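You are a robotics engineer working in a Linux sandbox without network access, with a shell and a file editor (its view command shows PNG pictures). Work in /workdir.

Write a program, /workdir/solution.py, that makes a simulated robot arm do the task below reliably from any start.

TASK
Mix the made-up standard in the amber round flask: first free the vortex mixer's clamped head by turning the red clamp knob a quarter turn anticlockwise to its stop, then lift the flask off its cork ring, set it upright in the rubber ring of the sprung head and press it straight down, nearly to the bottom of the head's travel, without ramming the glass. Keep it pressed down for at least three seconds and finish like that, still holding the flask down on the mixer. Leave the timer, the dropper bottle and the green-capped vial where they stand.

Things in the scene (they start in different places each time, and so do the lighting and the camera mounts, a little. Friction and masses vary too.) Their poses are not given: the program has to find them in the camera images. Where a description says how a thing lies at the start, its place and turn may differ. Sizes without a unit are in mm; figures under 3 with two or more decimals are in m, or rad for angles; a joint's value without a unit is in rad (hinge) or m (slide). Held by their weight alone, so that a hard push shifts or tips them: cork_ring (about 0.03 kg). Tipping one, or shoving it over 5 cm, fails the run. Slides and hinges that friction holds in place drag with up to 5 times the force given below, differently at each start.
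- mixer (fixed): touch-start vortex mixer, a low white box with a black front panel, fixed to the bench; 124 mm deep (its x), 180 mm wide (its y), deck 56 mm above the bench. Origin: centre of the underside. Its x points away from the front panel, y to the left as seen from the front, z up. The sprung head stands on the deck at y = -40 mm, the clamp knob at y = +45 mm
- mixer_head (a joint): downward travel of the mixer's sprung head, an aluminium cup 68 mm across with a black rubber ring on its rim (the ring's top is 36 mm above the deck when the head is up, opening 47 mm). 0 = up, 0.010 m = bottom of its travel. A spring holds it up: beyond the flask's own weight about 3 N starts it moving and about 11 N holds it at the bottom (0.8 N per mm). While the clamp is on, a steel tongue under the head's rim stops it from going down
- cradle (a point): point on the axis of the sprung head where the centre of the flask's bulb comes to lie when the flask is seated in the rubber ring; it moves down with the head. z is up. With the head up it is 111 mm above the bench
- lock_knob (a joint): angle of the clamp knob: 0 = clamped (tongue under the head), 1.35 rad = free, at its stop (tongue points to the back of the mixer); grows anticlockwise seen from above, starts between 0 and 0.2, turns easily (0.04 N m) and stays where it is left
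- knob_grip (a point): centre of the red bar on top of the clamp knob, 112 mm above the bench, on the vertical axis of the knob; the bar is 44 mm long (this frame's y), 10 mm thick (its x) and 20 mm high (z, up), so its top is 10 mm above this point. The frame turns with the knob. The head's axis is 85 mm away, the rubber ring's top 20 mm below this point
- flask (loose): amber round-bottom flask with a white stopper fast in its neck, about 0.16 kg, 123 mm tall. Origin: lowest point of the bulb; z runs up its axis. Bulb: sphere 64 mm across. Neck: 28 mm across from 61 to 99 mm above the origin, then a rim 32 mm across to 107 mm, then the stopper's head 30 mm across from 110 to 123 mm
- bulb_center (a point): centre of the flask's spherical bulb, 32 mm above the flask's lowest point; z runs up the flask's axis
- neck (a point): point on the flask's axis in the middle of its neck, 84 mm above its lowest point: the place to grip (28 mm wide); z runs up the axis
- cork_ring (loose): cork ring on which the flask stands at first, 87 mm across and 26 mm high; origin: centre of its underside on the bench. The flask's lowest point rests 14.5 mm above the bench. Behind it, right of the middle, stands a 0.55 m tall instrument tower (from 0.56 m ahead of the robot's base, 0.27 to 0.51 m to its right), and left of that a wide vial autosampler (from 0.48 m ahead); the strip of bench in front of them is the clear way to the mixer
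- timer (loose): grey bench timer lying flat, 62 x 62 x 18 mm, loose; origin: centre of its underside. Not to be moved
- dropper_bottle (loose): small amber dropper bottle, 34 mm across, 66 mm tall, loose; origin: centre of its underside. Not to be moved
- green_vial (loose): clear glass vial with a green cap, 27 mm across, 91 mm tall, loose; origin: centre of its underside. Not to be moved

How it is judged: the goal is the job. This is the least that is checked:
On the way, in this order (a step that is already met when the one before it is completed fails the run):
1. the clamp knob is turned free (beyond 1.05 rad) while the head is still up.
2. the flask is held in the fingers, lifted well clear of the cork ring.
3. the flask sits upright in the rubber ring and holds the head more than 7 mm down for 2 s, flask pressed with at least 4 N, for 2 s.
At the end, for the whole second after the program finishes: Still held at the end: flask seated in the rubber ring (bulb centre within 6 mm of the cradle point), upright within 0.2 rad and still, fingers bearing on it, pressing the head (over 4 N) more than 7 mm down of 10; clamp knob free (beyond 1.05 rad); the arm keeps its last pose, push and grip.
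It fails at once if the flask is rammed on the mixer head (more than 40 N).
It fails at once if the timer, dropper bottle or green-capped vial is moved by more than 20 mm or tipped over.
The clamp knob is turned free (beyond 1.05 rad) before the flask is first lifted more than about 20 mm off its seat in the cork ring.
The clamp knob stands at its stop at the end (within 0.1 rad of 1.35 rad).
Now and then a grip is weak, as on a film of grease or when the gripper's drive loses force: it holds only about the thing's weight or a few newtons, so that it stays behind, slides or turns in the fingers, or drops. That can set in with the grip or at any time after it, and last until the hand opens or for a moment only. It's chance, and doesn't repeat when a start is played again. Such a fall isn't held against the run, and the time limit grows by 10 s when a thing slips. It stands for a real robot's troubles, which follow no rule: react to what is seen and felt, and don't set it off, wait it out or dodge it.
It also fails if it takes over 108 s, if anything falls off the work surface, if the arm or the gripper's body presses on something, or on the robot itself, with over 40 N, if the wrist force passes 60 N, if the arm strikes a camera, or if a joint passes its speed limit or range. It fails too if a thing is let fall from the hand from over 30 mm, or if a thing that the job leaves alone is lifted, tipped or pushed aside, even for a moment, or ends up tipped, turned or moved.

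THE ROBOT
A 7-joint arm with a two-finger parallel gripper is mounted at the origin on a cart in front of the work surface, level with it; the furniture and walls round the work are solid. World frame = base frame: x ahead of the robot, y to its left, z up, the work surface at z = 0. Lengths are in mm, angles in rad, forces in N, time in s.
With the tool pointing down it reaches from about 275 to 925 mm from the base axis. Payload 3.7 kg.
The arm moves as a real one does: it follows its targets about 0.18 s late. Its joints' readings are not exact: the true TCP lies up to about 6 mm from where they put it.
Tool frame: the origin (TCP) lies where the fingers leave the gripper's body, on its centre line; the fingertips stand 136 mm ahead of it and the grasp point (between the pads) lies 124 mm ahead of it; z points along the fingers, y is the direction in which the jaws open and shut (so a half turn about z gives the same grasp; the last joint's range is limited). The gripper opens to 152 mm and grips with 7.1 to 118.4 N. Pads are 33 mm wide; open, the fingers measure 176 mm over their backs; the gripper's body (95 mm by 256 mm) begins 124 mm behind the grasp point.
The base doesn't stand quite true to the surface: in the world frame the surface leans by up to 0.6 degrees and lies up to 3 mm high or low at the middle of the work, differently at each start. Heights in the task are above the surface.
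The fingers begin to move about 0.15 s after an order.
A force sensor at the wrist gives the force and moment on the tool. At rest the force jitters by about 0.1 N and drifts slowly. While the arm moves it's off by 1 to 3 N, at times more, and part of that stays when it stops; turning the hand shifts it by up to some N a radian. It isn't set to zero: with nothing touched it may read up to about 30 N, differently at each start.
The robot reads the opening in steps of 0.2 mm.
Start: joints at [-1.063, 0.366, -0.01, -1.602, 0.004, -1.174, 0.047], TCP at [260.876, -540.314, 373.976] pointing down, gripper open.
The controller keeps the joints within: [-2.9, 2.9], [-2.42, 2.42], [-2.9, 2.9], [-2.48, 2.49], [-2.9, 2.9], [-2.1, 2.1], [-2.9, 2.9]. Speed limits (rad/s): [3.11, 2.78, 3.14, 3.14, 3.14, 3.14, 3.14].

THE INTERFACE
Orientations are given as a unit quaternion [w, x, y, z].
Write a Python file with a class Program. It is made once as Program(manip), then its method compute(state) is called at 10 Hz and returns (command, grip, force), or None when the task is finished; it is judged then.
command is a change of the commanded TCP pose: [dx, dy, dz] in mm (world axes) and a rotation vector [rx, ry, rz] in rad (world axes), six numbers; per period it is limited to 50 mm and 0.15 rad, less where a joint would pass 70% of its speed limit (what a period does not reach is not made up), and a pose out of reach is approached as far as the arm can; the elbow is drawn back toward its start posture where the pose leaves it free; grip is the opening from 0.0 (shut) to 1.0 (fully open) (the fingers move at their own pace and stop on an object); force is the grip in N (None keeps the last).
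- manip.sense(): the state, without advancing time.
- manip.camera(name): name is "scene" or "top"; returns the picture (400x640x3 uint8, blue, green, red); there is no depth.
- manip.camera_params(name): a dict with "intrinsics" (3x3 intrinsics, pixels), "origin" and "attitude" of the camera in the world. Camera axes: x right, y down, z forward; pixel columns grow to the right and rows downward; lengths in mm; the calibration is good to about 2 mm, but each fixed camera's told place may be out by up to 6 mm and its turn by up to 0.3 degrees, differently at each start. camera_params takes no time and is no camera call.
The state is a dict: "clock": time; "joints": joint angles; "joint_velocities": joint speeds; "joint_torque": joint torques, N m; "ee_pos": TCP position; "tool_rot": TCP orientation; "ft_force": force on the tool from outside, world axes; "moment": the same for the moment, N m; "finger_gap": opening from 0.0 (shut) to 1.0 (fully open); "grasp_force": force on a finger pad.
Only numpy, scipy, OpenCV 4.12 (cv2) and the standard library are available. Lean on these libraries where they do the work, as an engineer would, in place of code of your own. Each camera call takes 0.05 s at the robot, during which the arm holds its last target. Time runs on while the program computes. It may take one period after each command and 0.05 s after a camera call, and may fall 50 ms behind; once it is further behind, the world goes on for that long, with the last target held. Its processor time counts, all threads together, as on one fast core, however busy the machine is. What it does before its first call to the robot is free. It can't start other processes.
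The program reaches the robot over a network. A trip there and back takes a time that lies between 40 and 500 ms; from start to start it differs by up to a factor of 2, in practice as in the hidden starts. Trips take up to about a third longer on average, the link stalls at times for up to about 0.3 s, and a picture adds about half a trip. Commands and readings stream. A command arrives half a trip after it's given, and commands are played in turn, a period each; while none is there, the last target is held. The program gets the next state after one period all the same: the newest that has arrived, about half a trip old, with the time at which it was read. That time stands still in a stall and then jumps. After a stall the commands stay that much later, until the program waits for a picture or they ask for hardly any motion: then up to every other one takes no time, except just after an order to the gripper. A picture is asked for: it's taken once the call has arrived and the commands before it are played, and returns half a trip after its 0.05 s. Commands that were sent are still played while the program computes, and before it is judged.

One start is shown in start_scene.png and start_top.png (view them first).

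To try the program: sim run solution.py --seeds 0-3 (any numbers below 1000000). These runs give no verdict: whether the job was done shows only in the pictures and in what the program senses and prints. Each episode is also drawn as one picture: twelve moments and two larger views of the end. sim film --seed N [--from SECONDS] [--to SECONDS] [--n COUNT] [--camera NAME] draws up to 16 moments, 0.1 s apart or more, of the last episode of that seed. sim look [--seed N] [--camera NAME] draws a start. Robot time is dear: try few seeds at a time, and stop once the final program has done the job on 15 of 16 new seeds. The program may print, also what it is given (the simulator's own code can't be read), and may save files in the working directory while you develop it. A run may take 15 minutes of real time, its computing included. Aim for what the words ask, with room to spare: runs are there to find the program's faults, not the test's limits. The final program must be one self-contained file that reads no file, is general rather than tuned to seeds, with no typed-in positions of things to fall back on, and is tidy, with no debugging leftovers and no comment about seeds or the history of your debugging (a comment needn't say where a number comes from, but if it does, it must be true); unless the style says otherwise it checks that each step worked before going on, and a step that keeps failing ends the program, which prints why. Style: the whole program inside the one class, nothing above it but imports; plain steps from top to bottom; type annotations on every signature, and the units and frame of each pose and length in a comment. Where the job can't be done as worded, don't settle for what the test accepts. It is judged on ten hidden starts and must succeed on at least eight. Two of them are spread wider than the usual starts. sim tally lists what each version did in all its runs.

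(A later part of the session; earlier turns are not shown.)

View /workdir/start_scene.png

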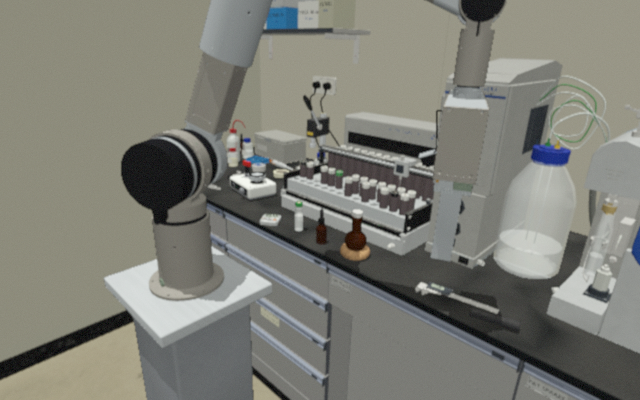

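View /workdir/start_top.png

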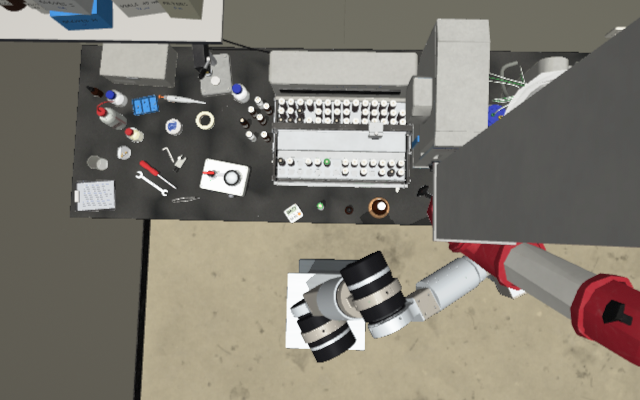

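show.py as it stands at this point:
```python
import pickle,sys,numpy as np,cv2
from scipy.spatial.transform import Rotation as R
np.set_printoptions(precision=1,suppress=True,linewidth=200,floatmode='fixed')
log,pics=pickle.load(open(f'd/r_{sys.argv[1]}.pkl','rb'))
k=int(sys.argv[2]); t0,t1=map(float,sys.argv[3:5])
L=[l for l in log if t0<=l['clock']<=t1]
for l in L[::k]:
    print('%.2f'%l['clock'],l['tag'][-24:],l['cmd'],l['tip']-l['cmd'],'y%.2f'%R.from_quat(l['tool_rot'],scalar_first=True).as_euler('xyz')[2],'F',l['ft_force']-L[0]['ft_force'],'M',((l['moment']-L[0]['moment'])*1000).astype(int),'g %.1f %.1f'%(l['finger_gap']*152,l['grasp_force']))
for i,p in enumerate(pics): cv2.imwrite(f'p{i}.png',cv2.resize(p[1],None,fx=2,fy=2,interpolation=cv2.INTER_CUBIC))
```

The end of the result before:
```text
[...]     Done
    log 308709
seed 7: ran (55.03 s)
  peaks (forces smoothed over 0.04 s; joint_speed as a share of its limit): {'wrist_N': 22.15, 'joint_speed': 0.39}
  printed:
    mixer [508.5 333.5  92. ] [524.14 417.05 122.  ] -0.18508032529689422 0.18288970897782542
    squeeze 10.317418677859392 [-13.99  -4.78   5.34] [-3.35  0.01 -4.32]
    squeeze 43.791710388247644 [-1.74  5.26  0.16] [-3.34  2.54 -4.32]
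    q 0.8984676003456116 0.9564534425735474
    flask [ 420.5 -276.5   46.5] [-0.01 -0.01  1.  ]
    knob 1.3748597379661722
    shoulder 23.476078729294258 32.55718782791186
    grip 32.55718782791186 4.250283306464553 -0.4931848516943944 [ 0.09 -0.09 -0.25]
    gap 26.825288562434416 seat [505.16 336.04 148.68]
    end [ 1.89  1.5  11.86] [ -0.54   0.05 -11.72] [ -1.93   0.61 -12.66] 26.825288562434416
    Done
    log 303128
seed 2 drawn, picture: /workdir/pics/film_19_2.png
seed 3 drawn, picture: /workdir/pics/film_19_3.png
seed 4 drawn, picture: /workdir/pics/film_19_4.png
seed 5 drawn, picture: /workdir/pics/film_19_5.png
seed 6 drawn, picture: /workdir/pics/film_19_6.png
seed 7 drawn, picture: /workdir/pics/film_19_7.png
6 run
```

```bash
cd /workdir; python3 show.py 308709 2 30 58 | cut -c1-150
```

```bash
cd /workdir; python3 show.py 293542 2 33 58 | cut -c1-150
```

```text
30.06 pick/settle [ 416.5 -298.3   93.6] [-0.4 -1.1 17.4] y0.00 F [0.0 0.0 0.0] M [0 0 0] g 61.9 0.0
30.26 pick/settle [ 416.5 -298.3   93.6] [-0.1 -0.5  4.1] y0.00 F [0.1 0.2 0.6] M [-1  5 -3] g 61.9 0.0
30.46 pick/settle [ 416.5 -298.3   93.6] [0.6 0.1 1.0] y0.00 F [0.2 0.1 1.1] M [-3 10  8] g 61.9 0.0
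30.66 pick/settle [ 416.5 -298.3   93.6] [ 1.0  1.3 -0.2] y-0.00 F [0.2 0.2 0.6] M [-2 13  0] g 61.9 0.0
30.86 pick/settle [ 416.5 -298.3   93.6] [ 0.1  0.6 -0.9] y-0.00 F [ 0.4 -0.0  0.7] M [0 4 2] g 61.9 0.0
31.06 pick/settle [ 416.5 -298.3   93.6] [-0.4  0.3 -1.6] y-0.00 F [0.2 0.0 1.2] M [ 1  3 -9] g 61.9 0.0
31.26 pick [ 416.5 -298.3   93.6] [-0.3  0.1 -0.8] y-0.00 F [-0.0  0.2  0.6] M [-1  6 -9] g 61.9 0.0
31.46 pick [ 416.5 -298.3   93.6] [ 0.2 -0.2  0.5] y-0.00 F [-0.0  0.2  0.8] M [  1  15 -12] g 61.9 0.0
31.66 pick [ 416.5 -298.3   93.6] [ 0.3 -0.3  0.7] y-0.00 F [-0.1  0.1  0.7] M [ -2  18 -13] g 58.0 0.0
31.86 pick [ 416.5 -298.3   93.6] [ 0.3 -0.3  0.7] y-0.00 F [-0.0  0.1  0.7] M [  4  21 -15] g 49.5 0.0
32.06 pick [ 416.5 -298.3   93.6] [ 0.3 -0.3  0.7] y-0.00 F [0.0 0.2 0.6] M [  7  26 -16] g 41.3 0.0
32.26 pick [ 416.5 -298.3   93.6] [ 0.3 -0.3  0.7] y-0.00 F [-0.1 -0.1  0.8] M [ 11  20 -12] g 33.0 0.0
32.46 pick/touch_down [ 416.5 -298.3   92.6] [ 0.3 -0.3  1.7] y-0.00 F [-0.1  0.3  0.9] M [  6  18 -16] g 32.6 0.0
32.66 pick/touch_down [ 416.5 -298.3   91.6] [ 0.3 -0.3  2.6] y-0.00 F [0.3 0.1 0.7] M [  8  22 -14] g 32.6 0.0
32.86 pick/touch_down [ 416.5 -298.3   90.6] [ 0.4 -0.3  3.0] y-0.00 F [0.1 0.4 0.8] M [11 14 -8] g 32.6 0.0
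33.06 pick/touch_down [ 416.5 -298.3   89.7] [ 0.5 -0.4  3.2] y-0.00 F [0.1 0.2 0.8] M [10  4  0] g 32.6 0.0
33.26 pick/touch_down [ 416.5 -298.3   89.1] [ 0.6 -0.5  3.2] y-0.00 F [0.1 0.3 0.9] M [ 15  12 -10] g 32.6 0.0
33.46 pick/touch_down [ 416.5 -298.3   88.6] [ 0.7 -0.5  3.2] y-0.00 F [ 0.1 -0.0  1.0] M [ 6 20 -4] g 32.6 0.0
33.66 pick/touch_down [ 416.5 -298.3   88.1] [ 0.8 -0.6  3.2] y-0.00 F [-0.1  0.1  1.2] M [11 23 -3] g 32.6 0.0
33.86 pick/touch_down [ 416.5 -298.3   87.7] [ 0.9 -0.6  3.2] y-0.00 F [ 0.2 -0.0  1.1] M [-4 24 -4] g 32.6 0.0
34.06 pick/touch_down [ 416.5 -298.3   87.0] [ 0.6 -0.5  2.7] y-0.00 F [0.2 0.1 1.0] M [ 2 21  4] g 32.6 0.0
34.26 pick/touch_down [ 416.5 -298.3   86.0] [ 0.3 -0.3  2.5] y-0.00 F [ 0.5 -0.0  0.7] M [ 3  3 -3] g 32.6 0.0
34.46 pick/touch_down [ 416.5 -298.3   85.0] [ 0.3 -0.3  2.7] y-0.00 F [0.4 0.1 1.0] M [0 7 6] g 32.6 0.0
34.66 pick/touch_down [ 416.5 -298.3   84.0] [ 0.3 -0.3  2.7] y-0.00 F [0.2 0.4 1.0] M [ 0  7 -3] g 32.6 0.0
34.86 pick/touch_down [ 416.5 -298.3   83.0] [ 0.3 -0.3  2.7] y-0.00 F [-0.0  0.3  1.0] M [11  8 -5] g 32.6 0.0
35.06 pick/touch_down [ 416.5 -298.3   82.0] [ 0.3 -0.3  2.7] y-0.00 F [0.0 0.0 1.0] M [-1 14 -8] g 32.6 0.0
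35.26 pick/touch_down [ 416.5 -298.3   81.0] [ 0.3 -0.3  2.7] y-0.00 F [-0.0 -0.0  0.8] M [ 4 18 -4] g 32.6 0.0
35.46 pick/touch_down [ 416.5 -298.3   80.0] [ 0.3 -0.3  2.7] y-0.00 F [0.2 0.1 0.7] M [ 6 12 -4] g 32.6 0.0
35.66 pick/touch_down [ 416.5 -298.3   79.0] [ 0.3 -0.3  2.7] y-0.00 F [-0.0  0.1  0.8] M [10  8 -5] g 32.6 0.0
35.86 pick/touch_down [ 416.5 -298.3   78.0] [ 0.3 -0.3  2.7] y-0.00 F [0.2 0.0 0.8] M [12  5 -4] g 32.6 0.0
36.06 pick/touch_down [ 416.5 -298.3   77.0] [ 0.3 -0.3  2.7] y-0.00 F [-0.1  0.3  0.9] M [ 6 11 -4] g 32.6 0.0
36.26 pick/touch_down [ 416.5 -298.3   76.0] [ 0.3 -0.3  2.7] y-0.00 F [ 0.1 -0.0  0.9] M [ 3 10 -3] g 32.6 0.0
36.46 pick/touch_down [ 416.5 -298.3   75.0] [ 0.3 -0.3  2.7] y-0.00 F [0.2 0.1 0.8] M [ 2  7 -7] g 32.6 0.0
36.66 pick/move [ 416.5 -298.3   76.5] [ 0.4 -0.5  0.5] y0.00 F [-0.4  0.6  8.5] M [153 155   2] g 32.6 3.1
36.86 pick [ 416.5 -298.3   78.5] [ 0.5 -0.6 -1.9] y0.00 F [-1.2  2.0 18.5] M [570 415   5] g 32.6 7.2
37.06 pick [ 416.5 -298.3   78.5] [ 0.5 -0.7 -1.9] y0.00 F [-1.3  2.6 18.6] M [702 393   7] g 32.6 7.3
37.26 pick/close [ 416.5 -298.3   78.5] [ 0.5 -0.7 -1.9] y0.00 F [-1.5  2.3 18.3] M [721 481  11] g 32.6 7.4
37.46 pick/rise/move [ 416.5 -298.3   92.6] [  0.6  -0.7 -16.0] y0.00 F [-1.9  2.2 18.4] M [714 591  -6] g 32.3 11.6
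37.66 pick/rise/move [ 416.5 -298.3  127.1] [  0.3  -0.6 -50.2] y0.00 F [ 2.4  2.6 43.4] M [ 863 -631  -10] g 27.5 43.4
37.86 pick/rise/move [ 416.5 -298.3  170.2] [ -6.4   3.9 -84.9] y-0.00 F [-0.3  0.2 -3.5] M [ 73 160  -8] g 26.8 62.0
38.06 pick/rise/move [ 416.5 -298.3  210.5] [ -3.1   1.5 -89.6] y-0.00 F [-1.0  0.6 -1.5] M [-18 -22   0] g 26.8 62.0
38.26 pick/rise/move [ 416.5 -298.3  236.2] [ -2.6   0.6 -73.5] y-0.00 F [ 1.5  0.2 -0.6] M [-4 -7  0] g 26.8 62.0
38.46 press/travel/move [ 416.7 -295.2  240.0] [ -2.8  -3.5 -37.6] y-0.00 F [ 0.2 -1.1 -0.3] M [  8  -5 -10] g 26.8 62.0
38.66 press/travel/move [ 418.0 -272.0  240.0] [ -4.0 -27.3 -11.1] y-0.00 F [0.3 0.2 0.3] M [-10  14  -2] g 26.8 62.0
38.86 press/travel/move [ 420.4 -229.6  240.0] [ -5.0 -67.1  -1.5] y-0.01 F [-0.7 -0.6 -0.7] M [-98 159 -11] g 26.8 62.0
39.06 press/travel/move [ 423.6 -172.3  240.0] [  -4.0 -101.9    2.4] y-0.01 F [-0.3  0.6 -0.8] M [-110   20   -1] g 26.8 62.0
39.26 press/travel/move [ 427.5 -104.4  240.0] [  -7.0 -126.4    2.4] y-0.00 F [-0.1  0.4 -0.1] M [-107   15    2] g 26.8 62.0
39.46 press/travel/move [431.6 -30.1 240.0] [  -7.5 -144.7    2.7] y-0.00 F [ 0.9  0.5 -0.4] M [-68  19  -3] g 26.8 62.0
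39.66 press/travel/move [435.9  46.4 240.0] [  -7.5 -154.3    2.9] y-0.00 F [-0.2  0.4 -1.7] M [-45  15  -1] g 26.8 62.0
39.86 press/travel/move [440.1 120.7 240.0] [  -7.2 -155.2    3.1] y-0.00 F [-2.8  0.4  0.2] M [-11  17   5] g 26.8 62.0
40.06 press/travel/move [444.0 188.6 240.0] [  -7.7 -147.7    3.2] y-0.00 F [ 1.4 -0.1 -0.6] M [ 34 -76 -10] g 26.8 62.0
40.26 press/travel/move [447.2 245.9 240.0] [  -9.7 -132.3    3.9] y-0.00 F [-0.1 -0.8 -0.0] M [29 42 -9] g 26.8 62.0
40.46 press/travel/move [449.6 288.3 240.0] [  -6.9 -106.4    4.1] y-0.00 F [-0.5  1.1 -1.4] M [78 24  2] g 26.8 62.0
40.66 press/travel/move [450.9 311.6 240.0] [ -5.4 -72.0   4.1] y0.00 F [ 1.2  1.1 -0.9] M [105  30   2] g 26.8 62.0
40.86 press/move [451.0 314.7 236.8] [ -3.7 -31.9   7.2] y0.00 F [ 0.9  1.2 -0.4] M [126  20   1] g 26.8 62.0
41.06 press/move [451.0 314.7 216.6] [-2.7 -4.0 26.0] y0.01 F [ 0.1  1.7 -1.2] M [241  36   6] g 26.8 62.0
41.26 press/move [451.0 314.7 189.5] [-2.0 -1.4 47.6] y0.00 F [-1.2 -1.7 -0.8] M [-195  221    5] g 26.8 62.0
41.46 press/move [451.0 314.7 169.4] [ 3.4  1.5 51.1] y-0.00 F [0.8 0.4 0.0] M [21 -4  2] g 26.8 62.0
41.66 press/settle [451.0 314.7 166.2] [ 0.9  0.0 25.8] y-0.00 F [ 0.5 -0.9 -0.9] M [ 5 21  7] g 26.8 45.0
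41.86 press/settle [451.0 314.7 166.2] [ 0.3 -0.7  6.0] y-0.00 F [ 0.5  0.4 -1.8] M [ 14  24 -27] g 26.8 45.0
42.06 press/settle [451.0 314.7 166.2] [ 1.5 -1.6  1.4] y0.00 F [ 0.1 -0.0 -1.0] M [40  4 -7] g 26.8 45.0
42.26 press/settle [451.0 314.7 166.2] [-0.3 -1.9  0.3] y0.00 F [ 0.2  0.4 -0.9] M [21 22 -9] g 26.8 45.0
42.46 press/settle [451.0 314.7 166.2] [-2.2 -2.7 -1.1] y0.00 F [ 0.1 -0.2 -0.9] M [20  4 -5] g 26.8 45.0
42.66 press/settle [451.0 314.7 166.2] [-1.1 -1.6 -0.4] y0.00 F [ 0.6  0.1 -0.8] M [ 24 -12   9] g 26.8 45.0
42.86 press/settle [451.0 314.7 166.2] [-0.0 -0.6  0.4] y0.00 F [ 0.4  0.2 -1.0] M [14  7  0] g 26.8 45.0
43.06 press [451.0 314.7 165.5] [ 0.3 -0.3  1.3] y-0.00 F [ 0.2  0.1 -0.9] M [ 2 12  1] g 26.8 45.0
43.26 press [451.0 314.7 164.1] [ 0.5 -0.1  2.8] y-0.00 F [ 0.3  0.2 -0.8] M [18  7  1] g 26.8 45.0
43.46 press [451.0 314.7 162.7] [ 0.1 -0.5  3.5] y-0.00 F [ 0.3 -0.0 -1.0] M [10  8 -2] g 26.8 45.0
43.59 press [451.0 314.7 161.3] [-0.3 -0.7  4.0] y-0.00 F [ 0.4  0.2 -1.0] M [21 -7  3] g 26.8 45.0
43.86 press [451.0 314.7 159.9] [ 0.0 -0.6  3.6] y-0.00 F [ 0.3  0.1 -0.9] M [ 11  14 -10] g 26.8 45.0
44.06 press [451.0 314.7 158.5] [ 0.1 -0.4  4.4] y0.00 F [ 0.4  0.0 -0.8] M [12  7 -8] g 26.8 45.0
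44.26 press [451.0 314.7 157.1] [ 0.1 -0.5  4.4] y-0.00 F [ 0.4  0.3 -0.8] M [13  9  0] g 26.8 45.0
44.46 press [451.0 314.7 155.7] [ 0.1 -0.4  4.4] y-0.00 F [ 0.0  0.2 -0.8] M [16 17 -5] g 26.8 45.0
44.66 press [451.0 314.7 154.3] [ 0.2 -0.3  4.5] y-0.00 F [ 0.4  0.2 -0.9] M [13 18  0] g 26.8 45.0
44.86 press [451.0 314.7 152.9] [ 0.4 -0.2  4.6] y-0.00 F [ 0.4  0.1 -0.9] M [ 5 20  3] g 26.8 45.0
45.06 press [451.0 314.7 151.5] [ 0.6 -0.0  4.8] y-0.00 F [ 0.3 -0.1 -0.9] M [10 11 -6] g 26.8 45.0
45.26 press [451.0 314.7 150.1] [0.8 0.1 4.9] y-0.00 F [ 0.4 -0.1 -0.6] M [ 2 10  3] g 26.8 45.0
45.46 press [451.0 314.7 148.7] [1.1 0.4 5.1] y-0.00 F [ 0.6  0.2 -1.0] M [5 6 5] g 26.8 45.0
45.66 press [451.0 314.7 147.3] [1.4 0.6 5.3] y-0.00 F [ 0.3  0.3 -1.0] M [14 23 -7] g 26.8 45.0
45.86 press [451.0 314.7 145.9] [1.8 0.9 5.6] y-0.00 F [ 0.1  0.1 -0.9] M [ 9 21 12] g 26.8 45.0
46.06 press [450.8 314.6 144.5] [1.8 0.9 5.9] y-0.00 F [-2.6 -0.5  3.2] M [-224  863    0] g 26.8 45.0
46.26 press [450.4 314.6 143.3] [1.2 0.6 5.0] y0.00 F [-3.4  0.3  4.6] M [ 122 1172   -2] g 26.8 45.0
46.46 press [449.9 314.7 142.4] [1.6 0.4 4.2] y0.00 F [-3.7  1.3  6.2] M [ 462 1178   12] g 26.8 45.0
46.66 press [449.5 314.9 141.6] [1.9 0.2 3.7] y0.00 F [-3.4  1.6  7.0] M [ 478 1080    3] g 26.8 45.0
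46.86 press [449.1 315.1 141.0] [2.1 0.1 3.4] y0.00 F [-2.7  1.4  7.6] M [401 911  -1] g 26.8 45.0
47.06 press [448.8 315.2 140.4] [2.3 0.1 3.1] y0.00 F [-2.2  0.8  8.3] M [281 732  -1] g 26.8 45.0
47.26 press [448.6 315.2 140.0] [2.4 0.0 2.9] y0.00 F [-1.6  0.5  8.6] M [144 550   1] g 26.8 45.0
47.46 press [448.4 315.3 139.6] [2.5 0.1 2.7] y0.00 F [-0.8  0.4  9.1] M [ 48 407   5] g 26.8 45.0
47.66 press [448.3 315.3 139.3] [2.5 0.1 2.6] y-0.00 F [-0.6 -0.0  9.5] M [-28 294  -1] g 26.8 45.0
47.86 press [448.3 315.3 139.1] [2.5 0.1 2.5] y-0.00 F [-0.1 -0.1  9.9] M [-69 208   4] g 26.8 45.0
48.06 press [448.3 315.3 138.9] [2.5 0.1 2.3] y-0.00 F [-0.1 -0.3 10.4] M [-91 163   0] g 26.8 45.0
48.26 press [448.3 315.3 138.9] [2.4 0.1 2.1] y-0.00 F [-0.1 -0.2 10.7] M [-91 138  -1] g 26.8 45.0
48.46 press [448.3 315.3 138.9] [2.4 0.1 1.8] y-0.00 F [ 0.0  0.1 10.5] M [-43 119  -1] g 26.8 45.0
48.66 press [448.3 315.3 138.9] [2.4 0.1 1.6] y-0.00 F [ 0.2  0.3 10.7] M [28 51 -2] g 26.8 45.0
48.86 press [448.3 315.3 138.9] [2.3 0.1 1.5] y-0.00 F [ 0.4  0.4 10.9] M [118 -39   8] g 26.8 45.0
49.06 press [448.3 315.3 138.9] [2.3 0.0 1.4] y-0.00 F [ 0.9  0.8 11.0] M [ 202 -136   -5] g 26.8 45.0
49.26 press [448.3 315.3 138.9] [2.2 0.0 1.3] y-0.00 F [ 1.3  1.2 11.0] M [ 317 -237    0] g 26.8 45.0
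49.46 press [448.3 315.3 138.9] [2.2 0.0 1.3] y-0.00 F [ 1.5  1.3 10.9] M [ 393 -327    0] g 26.8 45.0
49.66 press [448.3 315.3 138.9] [ 2.1 -0.0  1.2] y0.00 F [ 1.7  1.5 10.9] M [ 456 -395    0] g 26.8 45.0
49.86 press [448.3 315.3 138.9] [ 2.1 -0.0  1.1] y0.00 F [ 2.0  1.9 11.1] M [ 514 -462   -2] g 26.8 45.0
50.06 press [448.3 315.3 138.9] [ 2.0 -0.0  1.1] y0.00 F [ 2.1  2.0 11.0] M [ 572 -509   -3] g 26.8 45.0
50.26 press [448.3 315.3 138.9] [ 2.0 -0.0  1.0] y0.00 F [ 2.0  2.2 11.0] M [ 647 -568    0] g 26.8 45.0
50.46 press [448.3 315.3 138.9] [ 1.9 -0.1  1.0] y0.00 F [ 2.6  2.6 11.3] M [ 765 -687   -4] g 26.8 45.0
50.66 press [448.3 315.3 138.9] [ 1.9 -0.1  0.9] y0.00 F [ 2.9  2.8 11.2] M [ 837 -764    0] g 26.8 45.0
50.86 press [448.7 315.6 139.0] [ 1.4 -0.5  0.8] y0.00 F [ 3.3  3.1 11.2] M [ 945 -881    0] g 26.8 45.0
51.06 press [449.1 316.0 139.0] [ 1.0 -0.9  0.8] y0.00 F [ 3.7  3.5 11.3] M [1037 -983    0] g 26.8 45.0
51.26 press [449.4 316.4 139.0] [ 0.6 -1.2  0.4] y0.00 F [ 3.4  3.4 11.2] M [ 965 -909    8] g 26.8 45.0
51.46 press [449.9 316.8 139.2] [ 0.0 -1.7 -0.1] y0.00 F [ 4.1  3.8 12.0] M [ 1154 -1155     4] g 26.8 45.0
51.66 press [450.4 317.3 139.3] [-0.6 -2.2 -0.7] y0.00 F [ 4.9  4.3 12.0] M [ 1320 -1355   -11] g 26.8 45.0
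51.86 press [450.9 317.8 139.9] [-1.0 -2.7 -1.3] y0.00 F [ 3.8  3.9 16.3] M [ 1068 -1116    -9] g 26.8 45.0
52.06 press [451.0 318.0 140.5] [-0.6 -2.7 -2.0] y0.00 F [ 0.2  1.1 19.8] M [236 -57 -11] g 26.8 45.0
52.26 press [450.8 317.9 141.1] [-0.0 -2.4 -2.6] y-0.00 F [-2.3 -1.1 18.7] M [-446  697  -11] g 26.8 45.0
52.46 press [450.7 317.9 141.4] [-0.1 -2.4 -2.8] y0.00 F [-0.6 -0.8 12.1] M [-295  238   -9] g 26.8 45.0
52.66 press [450.7 317.9 141.4] [-0.2 -2.3 -2.6] y0.00 F [ 0.1 -1.2 12.1] M [-448  -40  -19] g 26.8 45.0
52.86 press [450.7 317.9 141.4] [-0.2 -2.4 -2.5] y0.00 F [-0.1 -0.2 11.9] M [-70  11 -17] g 26.8 45.0
53.06 press [450.7 317.9 141.4] [-0.2 -2.4 -2.5] y0.00 F [-0.2  0.1 11.8] M [-27  97 -22] g 26.8 45.0
53.26 press [450.7 317.9 141.4] [-0.2 -2.4 -2.5] y0.00 F [-0.2  0.3 11.9] M [ 22  76 -15] g 26.8 45.0
53.46 press [450.7 317.9 141.4] [-0.2 -2.4 -2.4] y0.00 F [-0.1  0.5 11.9] M [ 69  67 -17] g 26.8 45.0
53.66 press [450.7 317.9 141.4] [-0.2 -2.4 -2.4] y0.00 F [-0.1  0.5 11.9] M [107  59 -12] g 26.8 45.0
53.86 press [450.7 317.9 141.4] [-0.2 -2.4 -2.4] y0.00 F [-0.1  0.7 11.8] M [151  48 -15] g 26.8 45.0
54.06 press [450.7 317.9 141.4] [-0.2 -2.4 -2.4] y0.00 F [-0.1  0.9 11.8] M [193  44 -14] g 26.8 45.0
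54.26 press [450.7 317.9 141.4] [-0.2 -2.4 -2.4] y0.00 F [ 0.1  0.9 11.7] M [221  32 -17] g 26.8 45.0
54.46 press [450.7 317.9 141.4] [-0.3 -2.4 -2.4] y-0.00 F [ 0.9 -0.1 11.9] M [ -94 -191    6] g 26.8 45.0
54.66 press [450.7 317.9 141.4] [-0.3 -2.4 -2.4] y-0.00 F [ 0.7  0.4 11.9] M [  48 -184    5] g 26.8 45.0
54.86 press [450.7 317.9 141.4] [-0.3 -2.4 -2.4] y-0.00 F [ 0.8  0.5 11.9] M [  92 -185  -10] g 26.8 45.0
55.06 press [450.7 317.9 141.4] [-0.3 -2.4 -2.4] y-0.00 F [ 0.8  0.6 11.9] M [ 132 -186   -3] g 26.8 45.0
55.26 press [450.7 317.9 141.4] [-0.3 -2.5 -2.4] y-0.00 F [ 0.7  0.7 11.9] M [ 182 -184    7] g 26.8 45.0
55.46 press [450.7 317.9 141.4] [-0.3 -2.5 -2.4] y-0.00 F [ 0.9  0.9 11.8] M [ 216 -176    1] g 26.8 45.0
55.66 press [450.7 317.9 141.4] [-0.3 -2.5 -2.4] y-0.00 F [ 0.6  0.9 11.9] M [ 263 -189   12] g 26.8 45.0
55.86 press [450.7 317.9 141.4] [-0.3 -2.5 -2.4] y-0.00 F [ 0.7  1.0 12.0] M [ 293 -177    8] g 26.8 45.0
56.06  [450.7 317.9 141.4] [-0.3 -2.5 -2.4] y-0.00 F [ 0.6  1.2 11.9] M [ 320 -177   11] g 26.8 45.0
```

```text
33.05 pick [ 431.1 -340.5   93.7] [ 0.2 -0.3  0.7] y-0.00 F [0.0 0.0 0.0] M [0 0 0] g 47.0 0.0
33.25 pick [ 431.1 -340.5   93.7] [ 0.2 -0.3  0.7] y-0.00 F [ 0.1 -0.1 -0.2] M [ -3   6 -12] g 38.5 0.0
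33.45 pick/touch_down [ 431.1 -340.5   93.2] [ 0.3 -0.5  1.3] y-0.00 F [ 0.2 -0.4  0.2] M [-109    8   -1] g 32.8 0.2
33.65 pick/touch_down [ 431.1 -340.5   92.2] [ 0.3 -0.4  2.2] y-0.00 F [ 0.2 -0.4  0.4] M [-120   -1   -4] g 32.6 0.2
33.85 pick/touch_down [ 431.1 -340.5   91.2] [ 0.3 -0.3  3.0] y-0.00 F [-0.1 -0.2  0.2] M [-93   2 -13] g 32.6 0.2
34.05 pick/touch_down [ 431.1 -340.5   90.5] [ 0.4 -0.4  3.2] y-0.00 F [ 0.2 -0.3  0.3] M [-88   9   0] g 32.6 0.1
34.25 pick/touch_down [ 431.1 -340.5   90.0] [ 0.6 -0.5  3.2] y-0.00 F [ 0.3 -0.5  0.1] M [-70  20   0] g 32.6 0.1
34.45 pick/touch_down [ 431.1 -340.5   89.5] [ 0.7 -0.6  3.2] y-0.00 F [ 0.2 -0.2 -0.1] M [-43  18  -7] g 32.6 0.1
34.65 pick/touch_down [ 431.1 -340.5   89.2] [ 0.8 -0.6  3.2] y-0.00 F [ 0.2 -0.2 -0.1] M [-43  16  -4] g 32.6 0.1
34.85 pick/touch_down [ 431.1 -340.5   88.9] [ 0.8 -0.6  3.2] y-0.00 F [ 0.1 -0.2  0.0] M [-37  20  -8] g 32.6 0.1
35.05 pick/touch_down [ 431.1 -340.5   88.5] [ 0.8 -0.6  3.2] y-0.00 F [-0.1 -0.3 -0.1] M [-43   5  -1] g 32.6 0.1
35.24 pick/touch_down [ 431.1 -340.5   87.5] [ 0.3 -0.4  2.5] y-0.00 F [ 0.4 -0.5  0.0] M [-98 -11  -1] g 32.6 0.2
35.45 pick/touch_down [ 431.1 -340.5   86.5] [ 0.3 -0.4  3.0] y-0.00 F [ 0.2 -0.3  0.3] M [-110  -10   -3] g 32.6 0.2
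35.65 pick/touch_down [ 431.1 -340.5   85.5] [ 0.3 -0.4  3.2] y-0.00 F [ 0.4 -0.3  0.5] M [-138    0   -9] g 32.6 0.2
35.85 pick/touch_down [ 431.1 -340.5   84.5] [ 0.3 -0.4  3.2] y-0.00 F [ 0.4 -0.6  0.7] M [-170    0   -1] g 32.6 0.3
36.05 pick/touch_down [ 431.1 -340.5   83.5] [ 0.3 -0.4  3.2] y-0.00 F [ 0.1 -0.7  0.6] M [-187    9   -4] g 32.6 0.3
36.25 pick/touch_down [ 431.1 -340.5   82.5] [ 0.3 -0.4  3.2] y-0.00 F [ 0.3 -0.4  0.7] M [-212    3   -5] g 32.6 0.4
36.45 pick/touch_down [ 431.1 -340.5   81.5] [ 0.3 -0.4  3.2] y-0.00 F [-0.1 -1.0  0.6] M [-237    6   -7] g 32.6 0.4
36.65 pick/touch_down [ 431.1 -340.5   80.5] [ 0.3 -0.3  3.2] y-0.00 F [-0.0 -1.0  0.9] M [-241    0   -2] g 32.6 0.4
36.85 pick/touch_down [ 431.1 -340.5   79.5] [ 0.3 -0.3  3.2] y-0.00 F [ 0.3 -0.8  0.8] M [-270    9   -7] g 32.6 0.4
37.04 pick/touch_down [ 431.1 -340.5   78.5] [ 0.3 -0.3  3.2] y-0.00 F [ 0.3 -0.8  1.1] M [-276    2   -3] g 32.6 0.5
37.25 pick/touch_down [ 431.1 -340.5   77.5] [ 0.3 -0.3  3.2] y-0.00 F [ 0.2 -1.0  0.9] M [-298    1   -4] g 32.6 0.5
37.45 pick/touch_down [ 431.1 -340.5   76.5] [ 0.3 -0.3  3.2] y-0.00 F [ 0.0 -0.9  1.1] M [-309   -2   -5] g 32.6 0.5
37.65 pick/touch_down [ 431.1 -340.5   75.5] [ 0.3 -0.3  3.2] y-0.00 F [ 0.3 -1.1  1.2] M [-323    1   -3] g 32.6 0.6
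37.85 pick/touch_down [ 431.1 -340.5   74.5] [ 0.3 -0.3  3.2] y-0.00 F [ 0.4 -1.1  1.4] M [-344   15   -5] g 32.6 0.6
38.05 pick/touch_down [ 431.1 -340.5   73.5] [ 0.3 -0.3  3.2] y-0.00 F [ 0.2 -1.3  1.4] M [-359   10   -2] g 32.6 0.6
38.25 pick/touch_down [ 431.1 -340.5   72.5] [ 0.3 -0.3  3.2] y-0.00 F [-0.2 -1.3  1.5] M [-373    0  -10] g 32.6 0.6
38.45 pick/touch_down [ 431.1 -340.5   71.5] [ 0.3 -0.3  3.2] y-0.00 F [ 0.3 -1.4  1.1] M [-343   -2    0] g 32.6 0.6
38.65 pick/touch_down [ 431.1 -340.5   70.5] [ 0.3 -0.4  3.2] y-0.00 F [-0.0 -1.3  3.1] M [-472   67  -19] g 32.6 1.5
38.85 pick/move [ 431.1 -340.5   74.9] [ 0.5 -0.8 -1.8] y-0.00 F [-0.9 -1.4  9.5] M [-551  253  -25] g 32.6 4.2
39.05 pick [ 431.1 -340.5   74.9] [ 0.6 -1.1 -2.2] y-0.00 F [-1.5 -1.0 16.2] M [-544  454  -47] g 32.6 6.9
39.25 pick/close [ 431.1 -340.5   74.9] [ 0.5 -1.3 -2.2] y-0.00 F [-0.8 -0.2 13.7] M [-227  194  -19] g 32.6 5.9
39.45 pick/rise/move [ 431.1 -340.5   78.8] [ 0.4 -1.4 -6.0] y-0.00 F [-0.4  0.1 13.0] M [-163  135  -12] g 32.6 5.8
39.65 pick/rise/move [ 431.1 -340.5  105.1] [  0.4  -1.6 -32.3] y-0.00 F [-0.3 -4.3 13.3] M [-1423   155   -35] g 31.0 7.4
39.85 pick/rise/move [ 431.1 -340.5  146.2] [ -0.1  -1.6 -73.4] y0.00 F [ 1.9 -4.5 14.3] M [-1406  -466   -11] g 27.1 29.5
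40.05 pick/rise/move [ 431.1 -340.5  190.4] [  -6.6    4.2 -106.4] y-0.00 F [-1.7  0.7 -4.0] M [179  56 -18] g 26.8 45.0
40.25 pick/rise/move [ 431.1 -340.5  225.6] [  -3.2    1.4 -103.3] y-0.00 F [ 0.9  0.6 -3.1] M [-17 -13  -3] g 26.8 45.0
40.45 pick/rise/move [ 431.1 -340.5  240.0] [ -2.8   0.7 -74.6] y-0.00 F [ 0.1  1.3 -2.3] M [-5 -8 -1] g 26.8 45.0
40.65 press/travel/move [ 433.3 -329.3  240.0] [ -4.1 -10.3 -34.9] y-0.00 F [ 0.6  0.7 -1.5] M [-8 -3 -6] g 26.8 45.0
40.85 press/travel/move [ 439.6 -298.2  240.0] [ -9.2 -41.2  -9.4] y0.00 F [ 0.7 -0.4 -0.8] M [-15  -1  -1] g 26.8 45.0
41.05 press/travel/move [ 449.1 -250.7  240.0] [-18.4 -87.4  -1.0] y-0.01 F [-1.4 -1.5 -3.0] M [-137  186   -6] g 26.8 45.0
41.25 press/travel/move [ 461.2 -190.6  240.0] [ -24.5 -126.2    2.5] y-0.01 F [ 0.0 -2.0 -1.2] M [-149   39   -5] g 26.8 45.0
41.45 press/travel/move [ 475.1 -121.4  240.0] [ -31.0 -152.9    2.3] y-0.01 F [-0.1 -1.0 -3.1] M [-110   24    2] g 26.8 45.0
41.65 press/travel/move [490.1 -46.7 240.0] [ -34.5 -173.4    2.6] y-0.01 F [ 0.7 -1.2 -2.0] M [-84  25  -2] g 26.8 45.0
41.84 press/travel/move [505.5  29.7 240.0] [ -36.9 -188.0    2.8] y-0.01 F [-0.2 -0.0 -3.9] M [-51  22  -3] g 26.8 45.0
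42.05 press/travel/move [520.5 104.4 240.0] [ -36.5 -188.0    3.0] y-0.01 F [-0.8  0.2 -2.0] M [-28  38  -6] g 26.8 45.0
42.25 press/travel/move [534.4 173.6 240.0] [ -38.5 -181.9    3.0] y-0.00 F [-0.1 -1.8 -2.3] M [  5 243  -4] g 26.8 45.0
42.45 press/travel/move [546.5 233.8 240.0] [ -34.0 -167.0    4.8] y-0.00 F [-0.6 -0.4 -1.3] M [24 32 -2] g 26.8 45.0
42.64 press/travel/move [556.1 281.2 240.0] [ -29.8 -145.6    4.8] y-0.00 F [ 0.5 -1.9 -3.7] M [50 20 -1] g 26.8 45.0
42.85 press/travel/move [562.3 312.3 240.0] [ -22.7 -109.3    4.9] y-0.00 F [ 0.3  0.5 -2.0] M [84 15 -1] g 26.8 45.0
43.04 press/travel/move [564.6 323.5 240.0] [-14.9 -68.6   4.9] y-0.00 F [ 0.5  0.3 -1.5] M [98 11 -8] g 26.8 45.0
43.25 press/move [564.6 323.5 228.5] [ -6.6 -27.3  16.2] y0.00 F [ 0.4  0.5 -1.2] M [77 13 -6] g 26.8 45.0
43.45 press/move [564.6 323.5 203.2] [-2.7 -2.3 38.5] y0.01 F [-0.2  3.1 -2.3] M [265  69  -3] g 26.8 45.0
43.65 press/move [564.6 323.5 177.9] [-1.1 -1.3 58.8] y0.00 F [-1.3 -0.9 -2.0] M [-140  236   -6] g 26.8 45.0
43.85 press/move [564.6 323.5 166.4] [ 4.3 -0.8 52.4] y-0.00 F [ 0.5 -0.2 -2.0] M [-46  -9   1] g 26.8 45.0
44.05 press/settle [564.6 323.5 166.4] [ 1.2 -0.7 23.7] y-0.00 F [ 0.2  0.4 -2.7] M [18 22 -1] g 26.8 45.0
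44.25 press/settle [564.6 323.5 166.4] [ 0.2 -0.7  5.0] y-0.00 F [-0.0  0.4 -3.1] M [ 4 22 -3] g 26.8 45.0
44.45 press/settle [564.6 323.5 166.4] [ 0.3 -0.4  1.3] y-0.00 F [ 0.0  0.1 -2.1] M [15  0  1] g 26.8 45.0
44.65 press/settle [564.6 323.5 166.4] [-0.5 -0.9  0.5] y0.00 F [-0.0  0.1 -2.2] M [ 6 21  2] g 26.8 45.0
44.85 press/settle [564.6 323.5 166.4] [-1.6 -1.5 -0.5] y0.00 F [ 0.0  0.2 -2.0] M [ 9 15 -2] g 26.8 45.0
45.05 press/settle [564.6 323.5 166.4] [-2.6 -2.1 -1.3] y0.00 F [-1.1 -0.6 -2.5] M [-108  180   -3] g 26.8 45.0
45.25 press/settle [564.6 323.5 166.4] [-0.6 -0.8  0.0] y0.00 F [-0.2  0.1 -2.1] M [ 14   0 -12] g 26.8 45.0
45.44 press/settle [564.6 323.5 166.4] [ 0.1 -0.4  0.5] y-0.00 F [ 0.1  0.1 -2.2] M [  6  19 -14] g 26.8 45.0
45.65 press [564.6 323.5 165.0] [ 0.3 -0.2  2.0] y-0.00 F [ 0.0 -0.1 -2.1] M [  7  22 -11] g 26.8 45.0
45.85 press [564.6 323.5 163.6] [ 0.5 -0.2  3.5] y-0.00 F [ 0.2 -0.1 -2.1] M [15 10 -8] g 26.8 45.0
46.05 press [564.6 323.5 162.2] [-0.0 -0.5  4.1] y-0.00 F [ 0.1 -0.2 -2.3] M [ 7 15  0] g 26.8 45.0
46.25 press [564.6 323.5 160.8] [ 0.2 -0.4  4.2] y-0.00 F [ 0.0  0.0 -2.1] M [8 7 0] g 26.8 45.0
46.45 press [564.6 323.5 159.4] [ 0.5 -0.1  4.4] y-0.00 F [ 0.1 -0.2 -2.0] M [ 3 25 -2] g 26.8 45.0
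46.65 press [564.6 323.5 158.0] [0.9 0.1 4.6] y-0.00 F [ 0.2  0.1 -2.3] M [  2  21 -10] g 26.8 45.0
46.84 press [564.6 323.5 156.6] [1.2 0.3 4.9] y-0.00 F [-0.0  0.1 -2.0] M [-1 23 -3] g 26.8 45.0
47.04 press [564.6 323.5 155.2] [1.5 0.5 5.1] y-0.00 F [ 0.3  0.1 -2.1] M [ 5 30 -1] g 26.8 45.0
47.25 press [564.6 323.5 153.8] [1.9 0.7 5.4] y-0.00 F [-0.1  0.1 -2.3] M [ 9 25 -1] g 26.8 45.0
47.45 press [564.6 323.5 152.4] [1.8 0.6 5.2] y-0.00 F [ 0.2  0.0 -1.7] M [ -1  22 -10] g 26.8 45.0
47.65 press [564.4 323.5 151.1] [ 0.5 -0.1  4.5] y-0.00 F [-1.8  0.1  3.1] M [-16 513 -14] g 26.8 45.0
47.85 press [564.2 323.5 150.0] [ 0.6 -0.1  4.1] y0.00 F [-1.8  0.1  4.2] M [ 15 582  -7] g 26.8 45.0
48.05 press [563.9 323.6 149.1] [ 0.8 -0.2  3.4] y0.00 F [-2.2  0.3  5.2] M [ 73 704  -2] g 26.8 45.0
48.25 press [563.6 323.6 148.4] [ 0.8 -0.3  3.0] y0.00 F [-2.7 -0.0  5.6] M [ 38 781  -2] g 26.8 45.0
48.45 press [563.2 323.6 147.7] [ 0.8 -0.3  2.7] y0.00 F [-2.7  0.1  6.4] M [ 14 848  -5] g 26.8 45.0
48.65 press [562.9 323.7 147.2] [ 0.9 -0.3  2.5] y0.00 F [-3.1  0.4  6.6] M [ 25 926 -11] g 26.8 45.0
48.85 press [562.4 323.7 146.7] [ 0.8 -0.4  2.3] y0.00 F [-3.5  0.3  6.9] M [  23 1020    1] g 26.8 45.0
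49.05 press [562.0 323.8 146.2] [ 0.8 -0.4  2.2] y0.00 F [-3.7  0.2  7.0] M [  32 1096   -3] g 26.8 45.0
49.25 press [561.5 323.8 145.7] [ 0.7 -0.3  2.1] y0.00 F [-3.9  0.2  7.2] M [  42 1182   -6] g 26.8 45.0
49.45 press [561.0 323.9 145.2] [ 0.7 -0.3  2.1] y0.00 F [-4.0  0.2  6.8] M [  54 1259   -9] g 26.8 45.0
49.65 press [560.5 324.0 144.8] [ 0.6 -0.3  2.0] y0.00 F [-4.3  0.6  7.2] M [  68 1339   -8] g 26.8 45.0
49.84 press [559.9 324.0 144.3] [ 0.6 -0.3  2.0] y0.00 F [-4.6  0.5  7.1] M [  89 1415   -4] g 26.8 45.0
50.04 press [559.3 324.1 143.8] [ 0.5 -0.3  2.0] y0.00 F [-4.9  0.1  6.7] M [ 108 1508    0] g 26.8 45.0
50.25 press [558.7 324.1 143.3] [ 0.4 -0.3  2.0] y0.00 F [-5.2  0.1  6.6] M [  86 1598   -1] g 26.8 45.0
50.45 press [558.0 324.2 142.7] [ 0.3 -0.4  2.0] y0.00 F [-5.2  0.4  6.6] M [  72 1658   -5] g 26.8 45.0
50.65 press [557.4 324.2 142.2] [ 0.3 -0.4  2.0] y0.00 F [-5.3  0.1  6.5] M [ 104 1681   -5] g 26.8 45.0
50.85 press [556.8 324.3 141.6] [ 0.4 -0.4  2.0] y0.00 F [-4.7  0.5  6.5] M [  62 1524   -2] g 26.8 45.0
51.05 press [556.2 324.4 141.1] [ 0.7 -0.4  2.0] y0.00 F [-4.0  0.2  7.0] M [  21 1280   -7] g 26.8 45.0
51.25 press [555.8 324.4 140.6] [ 1.0 -0.5  1.9] y0.00 F [-3.4  0.3  7.3] M [ -27 1013  -13] g 26.8 45.0
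51.45 press [555.4 324.4 140.2] [ 1.2 -0.5  1.9] y0.00 F [-2.5 -0.1  7.6] M [-83 788 -12] g 26.8 45.0
51.64 press [555.2 324.4 139.9] [ 1.3 -0.4  1.9] y0.00 F [-2.0 -0.3  8.0] M [-112  609  -13] g 26.8 45.0
51.85 press [555.0 324.4 139.6] [ 1.4 -0.4  1.9] y0.00 F [-1.2 -0.3  8.0] M [-148  451   -3] g 26.8 45.0
52.04 press [554.9 324.4 139.3] [ 1.5 -0.4  1.9] y-0.00 F [-0.7 -0.4  8.4] M [-157  347    0] g 26.8 45.0
52.25 press [554.8 324.4 139.1] [ 1.5 -0.4  1.9] y-0.00 F [-0.5 -0.3  8.5] M [-174  258    8] g 26.8 45.0
52.45 press [554.8 324.4 138.9] [ 1.5 -0.4  2.0] y-0.00 F [-0.3 -0.3  8.4] M [-173  213    8] g 26.8 45.0
52.65 press [554.8 324.4 138.7] [ 1.5 -0.4  2.1] y-0.00 F [-0.4 -0.4  8.7] M [-180  201   -1] g 26.8 45.0
52.84 press [554.8 324.4 138.6] [ 1.5 -0.4  2.2] y-0.00 F [-0.3 -0.4  8.7] M [-188  214    0] g 26.8 45.0
53.05 press [554.8 324.4 138.4] [ 1.5 -0.4  2.4] y-0.00 F [-0.5 -0.6  8.7] M [-195  234    3] g 26.8 45.0
53.25 press [554.8 324.4 138.2] [ 1.5 -0.4  2.5] y-0.00 F [-0.6 -0.5  8.7] M [-214  243   -5] g 26.8 45.0
53.45 press [554.7 324.4 138.0] [ 1.6 -0.3  2.7] y-0.00 F [-0.6 -0.5  8.7] M [-230  260    3] g 26.8 45.0
53.65 press [554.7 324.3 137.8] [ 1.6 -0.3  2.6] y-0.00 F [-0.6 -0.0  8.6] M [-167  239    0] g 26.8 45.0
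53.85 press [554.7 324.3 137.8] [ 1.6 -0.3  1.9] y-0.00 F [-0.5 -0.3  9.5] M [-182  227   -5] g 26.8 45.0
54.05 press [554.7 324.3 137.8] [ 1.6 -0.3  1.8] y-0.00 F [-0.7 -0.5  9.8] M [-224  285    0] g 26.8 45.0
54.24 press [554.7 324.3 137.8] [ 1.6 -0.3  1.8] y-0.00 F [-0.7 -0.5  9.6] M [-224  293    2] g 26.8 45.0
54.45 press [554.7 324.3 137.8] [ 1.6 -0.3  1.7] y-0.00 F [-0.7 -0.4  9.6] M [-220  272   -3] g 26.8 45.0
54.65 press [554.7 324.3 137.8] [ 1.6 -0.3  1.7] y-0.00 F [-0.6 -0.4  9.7] M [-197  260   -1] g 26.8 45.0
54.85 press [554.7 324.3 137.8] [ 1.6 -0.3  1.7] y-0.00 F [-0.5 -0.3  9.8] M [-176  245   -4] g 26.8 45.0
55.05 press [554.7 324.3 137.8] [ 1.6 -0.3  1.7] y-0.00 F [-0.6 -0.2  9.8] M [-169  218    0] g 26.8 45.0
55.24 press [554.7 324.3 137.8] [ 1.6 -0.3  1.7] y-0.00 F [-0.6 -0.3  9.8] M [-162  207   -5] g 26.8 45.0
55.45 press [554.7 324.3 137.8] [ 1.6 -0.3  1.7] y-0.00 F [-0.4 -0.3  9.8] M [-152  186    3] g 26.8 45.0
55.65 press [554.7 324.3 137.8] [ 1.6 -0.3  1.6] y-0.00 F [-0.3 -0.2  9.9] M [-140  181    6] g 26.8 45.0
55.85 press [554.7 324.3 137.8] [ 1.6 -0.3  1.6] y-0.00 F [-0.3 -0.1  9.9] M [-137  167    1] g 26.8 45.0
56.05 press [554.7 324.3 137.8] [ 1.6 -0.3  1.6] y-0.00 F [-0.3 -0.2  9.8] M [-119  162   -4] g 26.8 45.0
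56.25 press [554.7 324.3 137.8] [ 1.6 -0.3  1.6] y-0.00 F [-0.1 -0.1  9.7] M [-113  155   -3] g 26.8 45.0
56.44 press [554.7 324.3 137.8] [ 1.6 -0.3  1.6] y-0.00 F [-0.3 -0.1  9.8] M [-115  139   -2] g 26.8 45.0
56.65 press [554.7 324.3 137.8] [ 1.6 -0.3  1.6] y-0.00 F [-0.2 -0.0  9.9] M [-109  126   -3] g 26.8 45.0
56.85 press [554.7 324.3 137.8] [ 1.6 -0.3  1.6] y-0.00 F [-0.1 -0.1  9.8] M [-96 117   1] g 26.8 45.0
57.05 press [554.7 324.3 137.8] [ 1.6 -0.3  1.6] y-0.00 F [ 0.0 -0.0  9.9] M [-91 110  -5] g 26.8 45.0
57.24 press [554.7 324.3 137.8] [ 1.6 -0.3  1.6] y-0.00 F [-0.3 -0.0  9.8] M [-86 112   0] g 26.8 45.0
```

```bash
cd /workdir; sim look --seed 20 --camera top; time (for i in $(seq 21 59); do sim look --seed $i --camera top; done) 2>&1 | tail -4; ls pics | head -80
```

```text
picture: /workdir/pics/look_1.png
picture: /workdir/pics/look_37.png
picture: /workdir/pics/look_38.png
picture: /workdir/pics/look_39.png
picture: /workdir/pics/look_40.png
film_11_0.png
film_11_1.png
film_12_0.png
film_13_0.png
film_19_2.png
film_19_3.png
film_19_4.png
film_19_5.png
film_19_6.png
film_19_7.png
film_9_0.png
look_1.png
look_10.png
look_11.png
look_12.png
look_13.png
look_14.png
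look_15.png
look_16.png
look_17.png
look_18.png
look_19.png
look_2.png
look_20.png
look_21.png
look_22.png
look_23.png
look_24.png
look_25.png
look_26.png
look_27.png
look_28.png
look_29.png
look_3.png
look_30.png
look_31.png
look_32.png
look_33.png
look_34.png
look_35.png
look_36.png
look_37.png
look_38.png
look_39.png
look_4.png
look_40.png
look_5.png
look_6.png
look_7.png
look_8.png
look_9.png

real	2m32.645s
user	0m1.425s
sys	0m0.376s
```

```bash
cd /workdir; python3 -c "
import cv2,numpy as np
L=[]
for i in range(1,41):
    im=cv2.imread(f'pics/look_{i}.png'); s=im.shape[1]/640
    c=cv2.resize(im[int(135*s):int(245*s),int(165*s):int(465*s)],(480,176),interpolation=cv2.INTER_CUBIC); cv2.putText(c,str(i+19),(2,170),0,.6,(0,0,255),2); L.append(c)
print(im.shape)
cv2.imwrite('m.png',np.vstack([np.hstack(L[i:i+4]) for i in range(0,40,4)]))"
```

View /workdir/m.png

```text
(400, 640, 3)
```

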